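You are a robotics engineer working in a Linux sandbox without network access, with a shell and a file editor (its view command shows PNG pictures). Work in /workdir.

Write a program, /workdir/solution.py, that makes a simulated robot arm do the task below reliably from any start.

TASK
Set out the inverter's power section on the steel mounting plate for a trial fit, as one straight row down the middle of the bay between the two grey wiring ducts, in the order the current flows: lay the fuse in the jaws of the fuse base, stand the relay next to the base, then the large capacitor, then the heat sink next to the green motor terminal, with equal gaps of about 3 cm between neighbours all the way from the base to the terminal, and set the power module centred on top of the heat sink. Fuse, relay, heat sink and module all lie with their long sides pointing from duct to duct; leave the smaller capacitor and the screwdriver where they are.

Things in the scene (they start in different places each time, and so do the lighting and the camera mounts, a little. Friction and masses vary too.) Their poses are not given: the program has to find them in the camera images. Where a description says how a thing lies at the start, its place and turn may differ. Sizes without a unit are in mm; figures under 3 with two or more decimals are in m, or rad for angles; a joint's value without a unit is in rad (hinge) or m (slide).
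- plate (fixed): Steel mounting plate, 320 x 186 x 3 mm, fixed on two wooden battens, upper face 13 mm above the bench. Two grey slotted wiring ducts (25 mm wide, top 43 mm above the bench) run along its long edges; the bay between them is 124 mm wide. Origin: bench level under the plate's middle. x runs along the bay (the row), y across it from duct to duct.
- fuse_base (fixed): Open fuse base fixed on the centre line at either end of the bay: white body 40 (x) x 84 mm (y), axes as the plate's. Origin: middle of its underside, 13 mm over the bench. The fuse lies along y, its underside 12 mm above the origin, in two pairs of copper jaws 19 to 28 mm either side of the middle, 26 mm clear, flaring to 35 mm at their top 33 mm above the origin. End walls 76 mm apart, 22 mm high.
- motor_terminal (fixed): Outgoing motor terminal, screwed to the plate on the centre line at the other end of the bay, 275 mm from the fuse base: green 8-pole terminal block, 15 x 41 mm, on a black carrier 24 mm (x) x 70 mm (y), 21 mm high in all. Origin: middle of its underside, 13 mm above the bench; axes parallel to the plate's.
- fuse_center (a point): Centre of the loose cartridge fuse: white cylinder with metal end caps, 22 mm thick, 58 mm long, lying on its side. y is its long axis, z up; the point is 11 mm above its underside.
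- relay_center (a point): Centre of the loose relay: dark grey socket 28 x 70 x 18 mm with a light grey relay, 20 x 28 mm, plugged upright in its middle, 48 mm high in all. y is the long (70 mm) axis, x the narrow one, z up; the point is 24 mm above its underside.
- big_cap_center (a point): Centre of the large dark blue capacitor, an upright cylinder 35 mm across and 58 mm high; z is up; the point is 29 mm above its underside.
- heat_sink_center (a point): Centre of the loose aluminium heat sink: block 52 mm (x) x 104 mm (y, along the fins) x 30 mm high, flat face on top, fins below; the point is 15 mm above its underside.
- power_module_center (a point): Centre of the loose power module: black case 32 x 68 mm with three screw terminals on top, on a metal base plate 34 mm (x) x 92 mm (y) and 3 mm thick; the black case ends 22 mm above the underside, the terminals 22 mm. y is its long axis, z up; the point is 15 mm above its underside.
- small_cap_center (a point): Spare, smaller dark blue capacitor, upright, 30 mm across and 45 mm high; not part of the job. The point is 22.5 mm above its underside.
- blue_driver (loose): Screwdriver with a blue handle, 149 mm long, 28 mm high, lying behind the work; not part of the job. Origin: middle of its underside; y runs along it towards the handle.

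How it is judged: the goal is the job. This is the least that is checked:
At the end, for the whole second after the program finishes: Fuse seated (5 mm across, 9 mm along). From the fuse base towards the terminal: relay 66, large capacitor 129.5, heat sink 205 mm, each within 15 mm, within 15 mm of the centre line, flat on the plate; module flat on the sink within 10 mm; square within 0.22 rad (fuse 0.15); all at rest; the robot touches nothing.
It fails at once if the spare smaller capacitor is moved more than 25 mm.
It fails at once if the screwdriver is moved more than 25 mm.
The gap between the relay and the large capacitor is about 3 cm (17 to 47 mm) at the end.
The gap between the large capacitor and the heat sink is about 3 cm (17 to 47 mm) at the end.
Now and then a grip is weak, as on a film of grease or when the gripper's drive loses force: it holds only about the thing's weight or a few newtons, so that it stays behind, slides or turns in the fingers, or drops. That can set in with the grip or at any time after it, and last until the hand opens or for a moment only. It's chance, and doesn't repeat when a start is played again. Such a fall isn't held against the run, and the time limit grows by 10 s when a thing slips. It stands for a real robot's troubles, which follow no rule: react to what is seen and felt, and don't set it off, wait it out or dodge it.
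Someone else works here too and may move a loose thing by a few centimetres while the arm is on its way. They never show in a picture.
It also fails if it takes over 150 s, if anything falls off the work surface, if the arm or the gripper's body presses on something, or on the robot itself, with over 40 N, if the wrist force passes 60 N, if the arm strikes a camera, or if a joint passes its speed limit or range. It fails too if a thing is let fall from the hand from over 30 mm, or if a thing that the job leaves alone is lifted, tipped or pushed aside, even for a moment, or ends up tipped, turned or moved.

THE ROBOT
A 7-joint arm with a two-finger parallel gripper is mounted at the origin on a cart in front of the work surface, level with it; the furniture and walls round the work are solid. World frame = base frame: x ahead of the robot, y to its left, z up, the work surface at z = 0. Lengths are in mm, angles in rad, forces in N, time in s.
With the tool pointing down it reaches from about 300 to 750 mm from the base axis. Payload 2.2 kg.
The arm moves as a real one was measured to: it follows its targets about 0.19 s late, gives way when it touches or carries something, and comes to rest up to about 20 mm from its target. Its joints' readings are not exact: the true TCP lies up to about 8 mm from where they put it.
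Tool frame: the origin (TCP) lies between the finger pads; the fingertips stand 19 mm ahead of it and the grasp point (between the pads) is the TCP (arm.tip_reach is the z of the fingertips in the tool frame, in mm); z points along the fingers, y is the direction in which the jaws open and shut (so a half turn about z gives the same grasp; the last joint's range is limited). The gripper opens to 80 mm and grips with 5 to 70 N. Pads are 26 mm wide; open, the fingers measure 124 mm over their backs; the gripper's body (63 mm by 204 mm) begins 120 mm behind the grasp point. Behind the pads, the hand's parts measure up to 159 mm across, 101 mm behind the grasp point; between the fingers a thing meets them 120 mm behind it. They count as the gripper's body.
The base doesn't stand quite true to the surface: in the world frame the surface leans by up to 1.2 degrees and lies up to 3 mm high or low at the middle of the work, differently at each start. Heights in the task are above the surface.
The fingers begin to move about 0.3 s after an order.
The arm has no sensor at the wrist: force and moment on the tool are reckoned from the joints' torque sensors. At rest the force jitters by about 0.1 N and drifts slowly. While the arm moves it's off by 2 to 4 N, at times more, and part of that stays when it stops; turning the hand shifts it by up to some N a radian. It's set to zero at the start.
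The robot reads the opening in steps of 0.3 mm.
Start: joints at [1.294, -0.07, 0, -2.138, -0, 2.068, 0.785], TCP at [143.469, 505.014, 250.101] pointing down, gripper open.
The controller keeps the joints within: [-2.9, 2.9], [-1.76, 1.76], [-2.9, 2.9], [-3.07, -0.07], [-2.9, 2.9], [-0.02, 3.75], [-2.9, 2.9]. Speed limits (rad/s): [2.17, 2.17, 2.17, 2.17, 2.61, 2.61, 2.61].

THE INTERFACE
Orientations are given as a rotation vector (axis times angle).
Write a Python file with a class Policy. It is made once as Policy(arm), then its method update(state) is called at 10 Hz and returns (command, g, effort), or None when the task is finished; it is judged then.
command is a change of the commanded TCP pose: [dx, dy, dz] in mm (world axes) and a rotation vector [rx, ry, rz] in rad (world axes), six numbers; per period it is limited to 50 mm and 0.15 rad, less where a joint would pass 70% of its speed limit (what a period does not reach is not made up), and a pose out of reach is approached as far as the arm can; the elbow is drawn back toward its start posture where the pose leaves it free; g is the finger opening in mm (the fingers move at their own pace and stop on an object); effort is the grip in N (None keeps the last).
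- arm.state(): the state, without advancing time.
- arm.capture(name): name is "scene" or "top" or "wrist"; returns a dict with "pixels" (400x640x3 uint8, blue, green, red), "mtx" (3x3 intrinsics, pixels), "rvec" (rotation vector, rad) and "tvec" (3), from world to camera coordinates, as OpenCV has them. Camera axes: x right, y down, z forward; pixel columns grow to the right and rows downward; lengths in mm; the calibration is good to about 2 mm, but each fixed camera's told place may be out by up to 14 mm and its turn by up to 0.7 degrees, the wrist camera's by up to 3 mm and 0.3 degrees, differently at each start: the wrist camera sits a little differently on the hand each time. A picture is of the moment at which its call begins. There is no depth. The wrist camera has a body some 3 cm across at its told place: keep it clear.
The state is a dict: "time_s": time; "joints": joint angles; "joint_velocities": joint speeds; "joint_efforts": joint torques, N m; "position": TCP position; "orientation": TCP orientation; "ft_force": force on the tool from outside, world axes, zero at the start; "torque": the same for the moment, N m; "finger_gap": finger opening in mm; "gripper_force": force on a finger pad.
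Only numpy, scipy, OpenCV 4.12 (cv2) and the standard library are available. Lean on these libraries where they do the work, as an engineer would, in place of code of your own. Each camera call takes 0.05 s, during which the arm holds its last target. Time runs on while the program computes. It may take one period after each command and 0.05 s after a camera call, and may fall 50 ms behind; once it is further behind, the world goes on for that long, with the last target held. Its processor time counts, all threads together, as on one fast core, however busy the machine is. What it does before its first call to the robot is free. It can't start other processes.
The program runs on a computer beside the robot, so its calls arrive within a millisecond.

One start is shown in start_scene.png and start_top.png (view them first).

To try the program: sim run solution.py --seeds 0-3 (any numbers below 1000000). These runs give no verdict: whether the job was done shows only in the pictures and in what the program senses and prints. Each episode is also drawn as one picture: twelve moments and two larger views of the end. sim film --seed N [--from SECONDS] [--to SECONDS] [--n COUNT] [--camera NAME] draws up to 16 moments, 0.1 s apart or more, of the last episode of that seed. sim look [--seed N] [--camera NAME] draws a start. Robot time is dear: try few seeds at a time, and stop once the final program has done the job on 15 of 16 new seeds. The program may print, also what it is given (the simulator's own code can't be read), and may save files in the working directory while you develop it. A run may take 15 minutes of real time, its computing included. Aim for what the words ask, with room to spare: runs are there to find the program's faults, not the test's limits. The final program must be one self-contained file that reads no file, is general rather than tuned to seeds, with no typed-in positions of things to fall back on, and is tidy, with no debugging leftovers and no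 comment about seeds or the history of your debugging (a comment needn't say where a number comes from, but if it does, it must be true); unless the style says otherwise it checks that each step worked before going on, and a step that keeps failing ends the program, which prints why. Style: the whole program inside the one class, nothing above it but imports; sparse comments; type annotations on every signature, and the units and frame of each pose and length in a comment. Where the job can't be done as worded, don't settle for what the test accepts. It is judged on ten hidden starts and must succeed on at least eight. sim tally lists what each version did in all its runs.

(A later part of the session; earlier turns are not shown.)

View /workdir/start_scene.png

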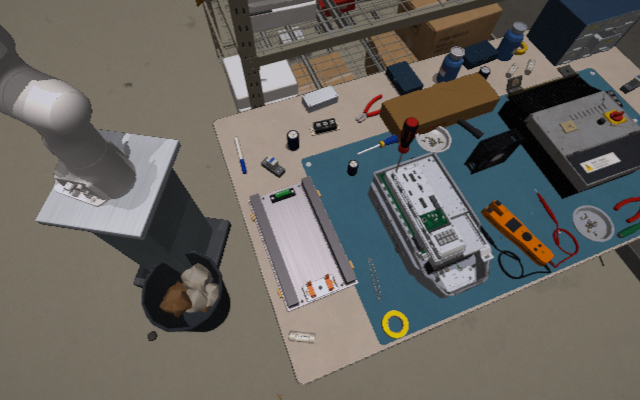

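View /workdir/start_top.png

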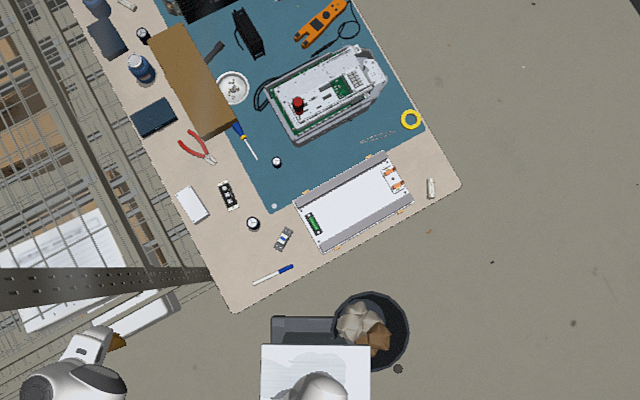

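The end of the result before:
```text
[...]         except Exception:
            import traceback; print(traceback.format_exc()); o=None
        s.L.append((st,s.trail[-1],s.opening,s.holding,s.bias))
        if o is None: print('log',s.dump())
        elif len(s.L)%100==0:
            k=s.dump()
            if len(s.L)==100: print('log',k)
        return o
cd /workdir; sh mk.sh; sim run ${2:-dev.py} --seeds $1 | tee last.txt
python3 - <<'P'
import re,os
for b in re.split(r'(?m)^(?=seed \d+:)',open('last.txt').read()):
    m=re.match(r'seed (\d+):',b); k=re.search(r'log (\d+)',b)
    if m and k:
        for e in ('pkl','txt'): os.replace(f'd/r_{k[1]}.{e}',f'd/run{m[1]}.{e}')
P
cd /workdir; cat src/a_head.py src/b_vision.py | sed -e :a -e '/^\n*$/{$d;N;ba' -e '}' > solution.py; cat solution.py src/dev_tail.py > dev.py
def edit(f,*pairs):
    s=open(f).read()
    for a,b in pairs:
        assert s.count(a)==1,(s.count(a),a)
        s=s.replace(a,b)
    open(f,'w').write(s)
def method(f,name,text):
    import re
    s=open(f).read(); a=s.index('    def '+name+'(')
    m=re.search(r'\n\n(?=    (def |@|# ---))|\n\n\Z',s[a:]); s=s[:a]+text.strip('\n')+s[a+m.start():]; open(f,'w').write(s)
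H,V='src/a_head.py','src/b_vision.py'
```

```bash
cd /workdir && sed -n 278,480p src/a_head.py; cat off.py vw.py t8.py src/hook2.py; sim tally
```

View /workdir/start_scene.png

```text
        return tool

    def carry(self, name: str, held: np.ndarray, target: np.ndarray) -> Generator:
        """Take a part to above the target, no higher than what lies on the way demands."""
        start = self.trail[-1].copy()
        end = target.copy()
        points = np.vstack([self.hand_points(self.state["finger_gap"]), self.apply(held, self.models[name][::4, :3])])
        for z in max(start[2, 3], end[2, 3]) + np.arange(25, 120, 5):
            start[2, 3] = end[2, 3] = z
            swept = np.vstack([self.apply(self.between(start, end, u), points) for u in np.linspace(0, 1, 20)])
            if self.clearance(swept, name) > 14:
                break
        grasp = self.trail[-1]
        for step in self.move(start, 130):
            yield step
            if self.state["gripper_force"] < 0.6 * self.GRIP_FORCE:
                self.things[name] = grasp @ held
                self.hold_height()
                yield from self.move(grasp, 120, guard=True)
                raise RuntimeError("the grip went weak, so it was put back")
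        yield from self.move(end, 300)
        yield from self.wait(3)

    def let_go(self) -> Generator:
        """Open a little, draw the hand back and open it fully."""
        if self.closed:
            self.closed = self.holding = False
            self.opening = min(max(self.state["finger_gap"], self.opening + 15) + 9, self.OPEN)
            yield from self.wait(6)
        yield from self.move(self.drawn_back(self.trail[-1]), 150)
        self.opening = float(self.OPEN)
        yield from self.wait(6)

    def check(self, view: dict, name: str) -> str:
        """Note whether a part is seen at its goal, and say how far off it is."""
        goal = self.goal(name)
        score, pose = self.best_fit(view, name, self.turns(goal, 0.5), 14, (4, 4, 0.3, 0.002, 0.002, 0.2))
        off = np.linalg.inv(goal) @ pose
        turn = 0.0 if name == "capacitor" else self.wrap(self.heading(off[:3, 0]), np.pi)
        report = f"{name} {off[0, 3]:+.1f} {off[1, 3]:+.1f} mm {turn:+.2f} rad"
        seen = score > 0.3
        if seen:
            self.things[name] = pose
        if seen and abs(off[0, 3]) < (4.5 if name == "fuse" else 7) and abs(off[1, 3]) < 7 and abs(turn) < 0.12:
            self.placed.add(name)
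        else:
            self.placed.discard(name)
            print(f"{self.state['time_s']:.0f} s, out of place: {report if seen else name}.")
        return report

    def inspect_row(self) -> Generator:
        spot = self.apply(self.things["plate"], np.array([100, 0, 0]))
        yield from self.travel(self.above(spot, 190, self.row_yaw()) @ self.pose(-45))
        view = self.view()
        self.track_plate(view)
        print("Off the goal, along and across the row:", ", ".join([self.check(view, name) for name in self.ROW]))

    # ------------------------------------------------------------ recovery

    def search(self, name: str) -> Generator:
        """Look for a part, however it lies: first round the hand, then all over the bench."""
        here = self.above(self.trail[-1][:3, 3], 180, self.row_yaw()) @ self.pose(-25)
        # Pitch and roll of the ways in which a fallen part can come to rest.
        leans = {"fuse": [(0, 0.45)], "sink": [(0, 0.15), (0, 0.35), (0.3, 0), (0.6, 0)],
                 "capacitor": [(0, np.pi / 2), (0, 1.2), (0, 1.9), (0, 0.5)]}
        rests = [(0, 0)] + leans.get(name, [(np.pi / 2, 0), (0, 0.25), (0, 0.5), (0.6, 0)])
        best = (0.0, np.eye(4))
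        for lookout in [self.off_shelf(here)] + self.lookouts():
            yield from self.travel(lookout)
            view = self.view()
            self.track_plate(view)
            x, y, _ = self.apply(lookout, np.array([25, 0, 0]))
            height = self.height(lookout)
            for (pitch, roll), level in product(rests, (0, self.PLATE_HEIGHT, self.PLATE_HEIGHT + 30)):
                if best[0] > (0.6 if name == "fuse" else 0.72) and level == 0:
                    break
                rest = self.pose(x, y, 0, 0, pitch, roll)
                rest[2, 3] = lookout[2, 3] - height + level - self.apply(rest, self.models[name][:, :3])[:, 2].min()
                sweep = 2 * np.pi if pitch or roll else 0 if name == "capacitor" else np.pi
                tilt = 0.12 if pitch or roll else 0.03
                for score, pose in self.candidates(view, name, self.turns(rest, sweep), height + 15,
                                                   (9, 9, 25 * tilt, tilt, tilt, 0.2)):
                    score -= 0.3 * tilt + 0.012 * self.unrest(name, pose)
                    best = max(best, (score, pose), key=lambda item: item[0])
            if best[0] > 0.55:
                break
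        if best[0] < 0.4:
            raise RuntimeError("not found anywhere on the bench")
        self.things[name] = best[1]

    def unrest(self, name: str, pose: np.ndarray) -> float:
        """By how many mm a part would float, sink into something or overhang what it lies on."""
        points = self.apply(pose, self.models[name][:, :3])
        above_bench = self.apply(np.linalg.inv(self.things["plate"]), points)[:, 2] + self.PLATE_HEIGHT
        gaps = np.minimum.reduce([above_bench] + [self.gaps(other, points) for other in self.things if other != name])
        footing = cv2.convexHull(points[gaps < max(gaps.min(), 0) + 6, :2].astype(np.float32))
        overhang = -cv2.pointPolygonTest(footing, tuple(self.centre(name, pose)[:2]), True)
        return max(abs(gaps.min()) - 3, 0) + np.clip(overhang, 0, 12)

    def stand_up(self, name: str) -> Generator:
        """Take a part that lies on its side with a leaning hand and set it down leaning the other way."""
        *_, size_x, size_y, _, _ = self.BOXES[name][-1]
        width = size_y if abs(self.things[name][2, 0]) > 0.7 else size_x
        grasp, opening, rest = self.plan_stand_up(name, width)
        ready = grasp @ self.pose(z=-55)
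        yield from self.travel(self.pose(z=self.HOVER - self.height(ready)) @ ready)
        self.opening = opening
        yield from self.wait(2)
        yield from self.move(ready, 150, guard=True)
        yield from self.settle(2.0, 6)
        before = self.centre(name, self.things[name])
        self.track(self.view(), name, 15)
        grasp = self.pose(*(self.centre(name, self.things[name]) - before)) @ grasp
        yield from self.move(grasp @ self.pose(z=-45), 70, guard=True)
        held = yield from self.grip(name, grasp, width)
        target = rest @ np.linalg.inv(held)
        yield from self.carry(name, held, target)
        yield from self.move(self.pose(z=-3) @ target, 70, guard=True)
        yield from self.settle(2.0, 4)
        yield from self.let_go()
        self.things[name] = rest

    def plan_stand_up(self, name: str, width: float) -> tuple[np.ndarray, float, np.ndarray]:
        """The grasp across `width` mm, the opening (mm) and the part's pose afterwards. Where the hand
        cannot lean towards the part's top, the part is only laid down again in a better place."""
        pose, top = self.things[name], self.BOXES[name][-1][5]
        if width > self.OPEN - 10 or pose[2, 2] < -0.7:
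            raise RuntimeError("it lies in a way that the hand cannot right")
        body = self.models[name][::3, :3]
        towards = self.heading(pose[:3, 2])
        slope = np.arcsin(pose[2, 2])
        floor = self.apply(pose, body)[:, 2].min()
        lying = self.pose(pitch=slope) @ self.pose(yaw=-towards) @ self.pose(*-self.centre(name, pose)) @ pose
        lying[2, 3] -= self.apply(lying, body)[:, 2].min()
        spots = [self.above(spot, 0, 0)[:3, 3] for spot in self.vacated] + [self.goal(name)[:3, 3]]

        def room(tool: np.ndarray, hand: np.ndarray) -> float:
            points = self.apply(tool, hand)
            leans_out = tool[2, 2] > -0.95 and np.hypot(points[:, 0], points[:, 1]).max() > self.CLUTTER
            return -np.inf if leans_out or self.shelf_overlap(tool) > 0 else min(self.clearance(points, name), 15)

        grasps = []
        for lean, flip in product((0.8, 0.55, 1.0, 0), (0, np.pi)):
            choices = []
            for margin, share in product((4, 9), (0.72,) if lean else (0.72, 0.55)):
                opening = min(width + 2 * margin, self.OPEN)
                hand = self.hand_points(opening)
                point = self.apply(pose, np.array([0, 0, share * top]))
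                grasp = self.pose(*point, towards, lean - slope if lean else 0) @ self.down(0, 0, 0, flip)
                grasp = grasp if lean else self.lean_from_shelf(grasp, opening)[0]
                grasp[2, 3] += max(floor + 3 - self.apply(grasp, hand)[:, 2].min(), 0)
                choices.append((min(room(grasp, hand), margin), lean, grasp, opening))
            grasps.append(max(choices, key=lambda choice: choice[0]))
        options, hand = [], self.hand_points(width + 9)
        for (grasp_room, lean, grasp, opening), spot, turn in product(grasps, spots, np.arange(12) * np.pi / 6):
            if grasp_room > (-2 if lean else -20):
                rest = self.pose(*spot, self.heading(spot) + turn) @ (np.eye(4) if lean else lying)
                target = rest @ np.linalg.inv(pose) @ grasp
                rest_room = min(room(target, hand), self.clearance(self.apply(self.pose(z=15) @ rest, body), name))
                merit = 30 - 10 * abs(lean - 0.8) if lean else -10 * np.sin(turn)
                swing = abs(self.angles(target)[0] - self.angles(grasp)[0])
                if rest_room > 4:
                    options.append((merit + 3 * grasp_room + rest_room - swing, grasp, opening, target, rest))
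        up = self.pose(z=70)
        for _, grasp, opening, target, rest in sorted(options, key=lambda option: -option[0]):
            if self.can_follow([up @ grasp @ self.pose(z=-55), grasp, up @ grasp, up @ target, target,
                                self.drawn_back(target)]):
                return grasp, opening, rest
        raise RuntimeError("no room to stand it up")

    # ------------------------------------------------------------ planning

    def row_yaw(self) -> float:
        """The hand's yaw when its jaws open along the row and its camera is away from the base."""
        plate = self.things["plate"]
        azimuth = self.heading(plate[:3, 3])
        return azimuth + self.wrap(self.heading(plate[:3, 1]) - azimuth, np.pi)

    def height(self, pose: np.ndarray) -> float:
        """mm above the bench."""
        return float((np.linalg.inv(self.things["plate"]) @ pose)[2, 3] + self.PLATE_HEIGHT)

    def above(self, point: np.ndarray, height: float, yaw: float) -> np.ndarray:
        pose = self.down(*point, yaw)
        pose[2, 3] += height - self.height(pose)
        return pose

    def drawn_back(self, tool: np.ndarray) -> np.ndarray:
        """A TCP pose drawn back along the fingers to the travelling height."""
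        return tool @ self.pose(z=max(self.HOVER - self.height(tool), 0) / min(tool[2, 2], -0.9))

    def is_tipped(self, name: str) -> bool:
        return name != "fuse" and self.things[name][2, 2] < 0.7

    def lookouts(self) -> list[np.ndarray]:
        """TCP poses that show the bench past each end of the plate, the nearer first, and the plate."""
        spots = self.apply(self.things["plate"], np.array([(self.ROW_LENGTH / 2 + x, 0, 0) for x in (-270, 270, 0)]))
        poses = [self.off_shelf(self.above(spot * min(1, 620 / np.linalg.norm(spot)), 230, self.row_yaw())
                                @ self.pose(-25), 25) for spot in spots]
        return sorted(poses[:2], key=lambda pose: self.distance(pose, self.trail[-1])) + poses[2:]

    def hand_points(self, opening: float) -> np.ndarray:
        """Points on the fingers, the gripper's body and the camera: mm, tool frame."""
from u import *
import time
np.set_printoptions(precision=2,suppress=True,linewidth=200)
class Fake:
    tip_reach=19.
    def set(s,st,c): s.st=st; s.c=c
    def state(s): return s.st
    def capture(s,n): return s.c[n]
def draw(P,v,items,centre=None,r=60,size=480):
    im=np.clip((v['pixels']/255.)**.7*280,0,255).astype('u1')
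    if centre is None: k=size/400; x0=y0=0; W=(int(640*k),size)
    else: c=P.project(v,centre); k=size/(2*r); x0,y0=c-r; W=(size,size)
    im=cv2.warpAffine(im,np.array([[k,0,-k*x0],[0,k,-k*y0]],float),W,flags=cv2.INTER_CUBIC)
    for n,T in items:
        for p in P.visible(v,n,T)[1]: cv2.circle(im,tuple(((p-(x0,y0))*k).round().astype(int).tolist()),1 if k>2 else 0,(0,0,255),-1)
    return im
def sheet(C,n,f='m.png'):
    C=C+[0*C[0]]*(-len(C)%n); cv2.imwrite(f,np.vstack([np.hstack(C[i:i+n]) for i in range(0,len(C),n)]))
def show(T):
    from scipy.spatial.transform import Rotation
    return f"{T[:3,3].round(1)} {Rotation.from_matrix(T[:3,:3]).as_euler('ZYX').round(3).tolist()}"
from off import *
import sys
from solution import Policy
L,ims,Q,sh=pickle.load(open(f'd/run{sys.argv[1]}.pkl','rb'))
A=Fake(); A.set(*ims[0]); P=Policy(A); P.camera_shift=sh; C=[]
for i in map(int,sys.argv[2:]):
    i%=len(ims); A.set(*ims[i]); v=P.view(list(ims[i][1])[0]); it=[(q[1],q[3][1]) for q in Q if q[0]==i and q[1]!='plate']
    C.append(cv2.putText(draw(P,v,it,size=400),'%d %.1f'%(i,ims[i][0]['time_s']),(5,20),0,.6,(0,255,255),2))
sheet(C,3)
from off import *
from solution import Policy
L,ims,Q,sh=pickle.load(open('d/run0.pkl','rb'))
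A=Fake(); A.set(*ims[1]); P=Policy(A); P.overview(); rng=np.random.default_rng(0)
for name,vi in (('capacitor',30),('relay',12),('module',24)):
  res=[]
  for k in range(40):
    P.things=dict([q for q in Q if q[0]==vi][0][4]); P.things.pop(name,0); P.state=ims[vi][0]; P.trail=[P.tool()]*5
    while 1:
        x,y=(rng.uniform(40,250),rng.uniform(-35,35)) if k%2 else (rng.uniform(320,470),rng.uniform(-130,130))
        T=P.things['plate']@P.pose(x,y,0,rng.uniform(0,6.28),np.pi/2); T[2,3]+=P.things['plate'][2,3]-13*(1-k%2)-P.apply(T,P.models[name][:,:3])[:,2].min()
        if P.unrest(name,T)<1: break
    P.things[name]=T; t=time.time()
    try: g,w,r=P.plan_stand_up(name,P.BOXES[name][-1][3]); o='up' if r[2,2]>.9 else 'turn'
    except RuntimeError: o='FAIL'
    if o=='turn':
        P.things[name]=r
        try: g,w,r=P.plan_stand_up(name,P.BOXES[name][-1][3]); o+='+up' if r[2,2]>.9 else '+turn'
        except RuntimeError: o+='+FAIL'
    res.append(('bay' if k%2 else 'bench',o,round(time.time()-t)))
  from collections import Counter; print(name,Counter(res))

_Dev=Policy
class Policy(_Dev):
    done=()
    def place(s,name,held):
        if name in MESS and name not in s.done:
            s.done+=(name,)
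            yield from super().place(name,held)
            yaw=s.row_yaw()+MESS[name]; G=s.goal(name); top=s.BOXES[name][-1][5]
            T=s.down(*(G[:3,3]+(0,0,top+10)),yaw); s.opening=0.
            yield from s.move(T@s.pose(0,42,-40)); yield from s.wait(8); yield from s.move(T@s.pose(0,42,0),100); yield from s.wait(3)
            yield from s.move(T@s.pose(0,-28,0),90); yield from s.move(T@s.pose(0,-28,-50)); del s.things[name]
            raise RuntimeError('TEST upset')
        yield from super().place(name,held)
version 1, p0.py: 2 runs, on seeds 0-1; peak wrist force 0 N, highest fall 0 mm, largest shift of a thing to be left alone 0 mm
version 2, p1.py: 1 runs, on seeds 0; peak wrist force 2 N, highest fall 0 mm, largest shift of a thing to be left alone 0 mm
version 3, dev.py: 1 runs, on seeds 0; peak wrist force 12 N, highest fall 0 mm, largest shift of a thing to be left alone 0 mm
version 4, dev.py: 2 runs, on seeds 0-1; peak wrist force 61 N, highest fall 0 mm, largest shift of a thing to be left alone 0 mm
version 5, dev.py: 3 runs, on seeds 0,4,16; peak wrist force 0 N, highest fall 0 mm, largest shift of a thing to be left alone 0 mm
version 6, dev.py: 3 runs, on seeds 0,4,16; peak wrist force 8 N, highest fall 1 mm, largest shift of a thing to be left alone 0 mm
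version 7, dev2.py: 1 runs, on seeds 2; peak wrist force 19 N, highest fall 8 mm, largest shift of a thing to be left alone 0 mm
version 8, dev2.py: 1 runs, on seeds 2; peak wrist force 22 N, highest fall 0 mm, largest shift of a thing to be left alone 0 mm
The program as it stands hasn't run.
```

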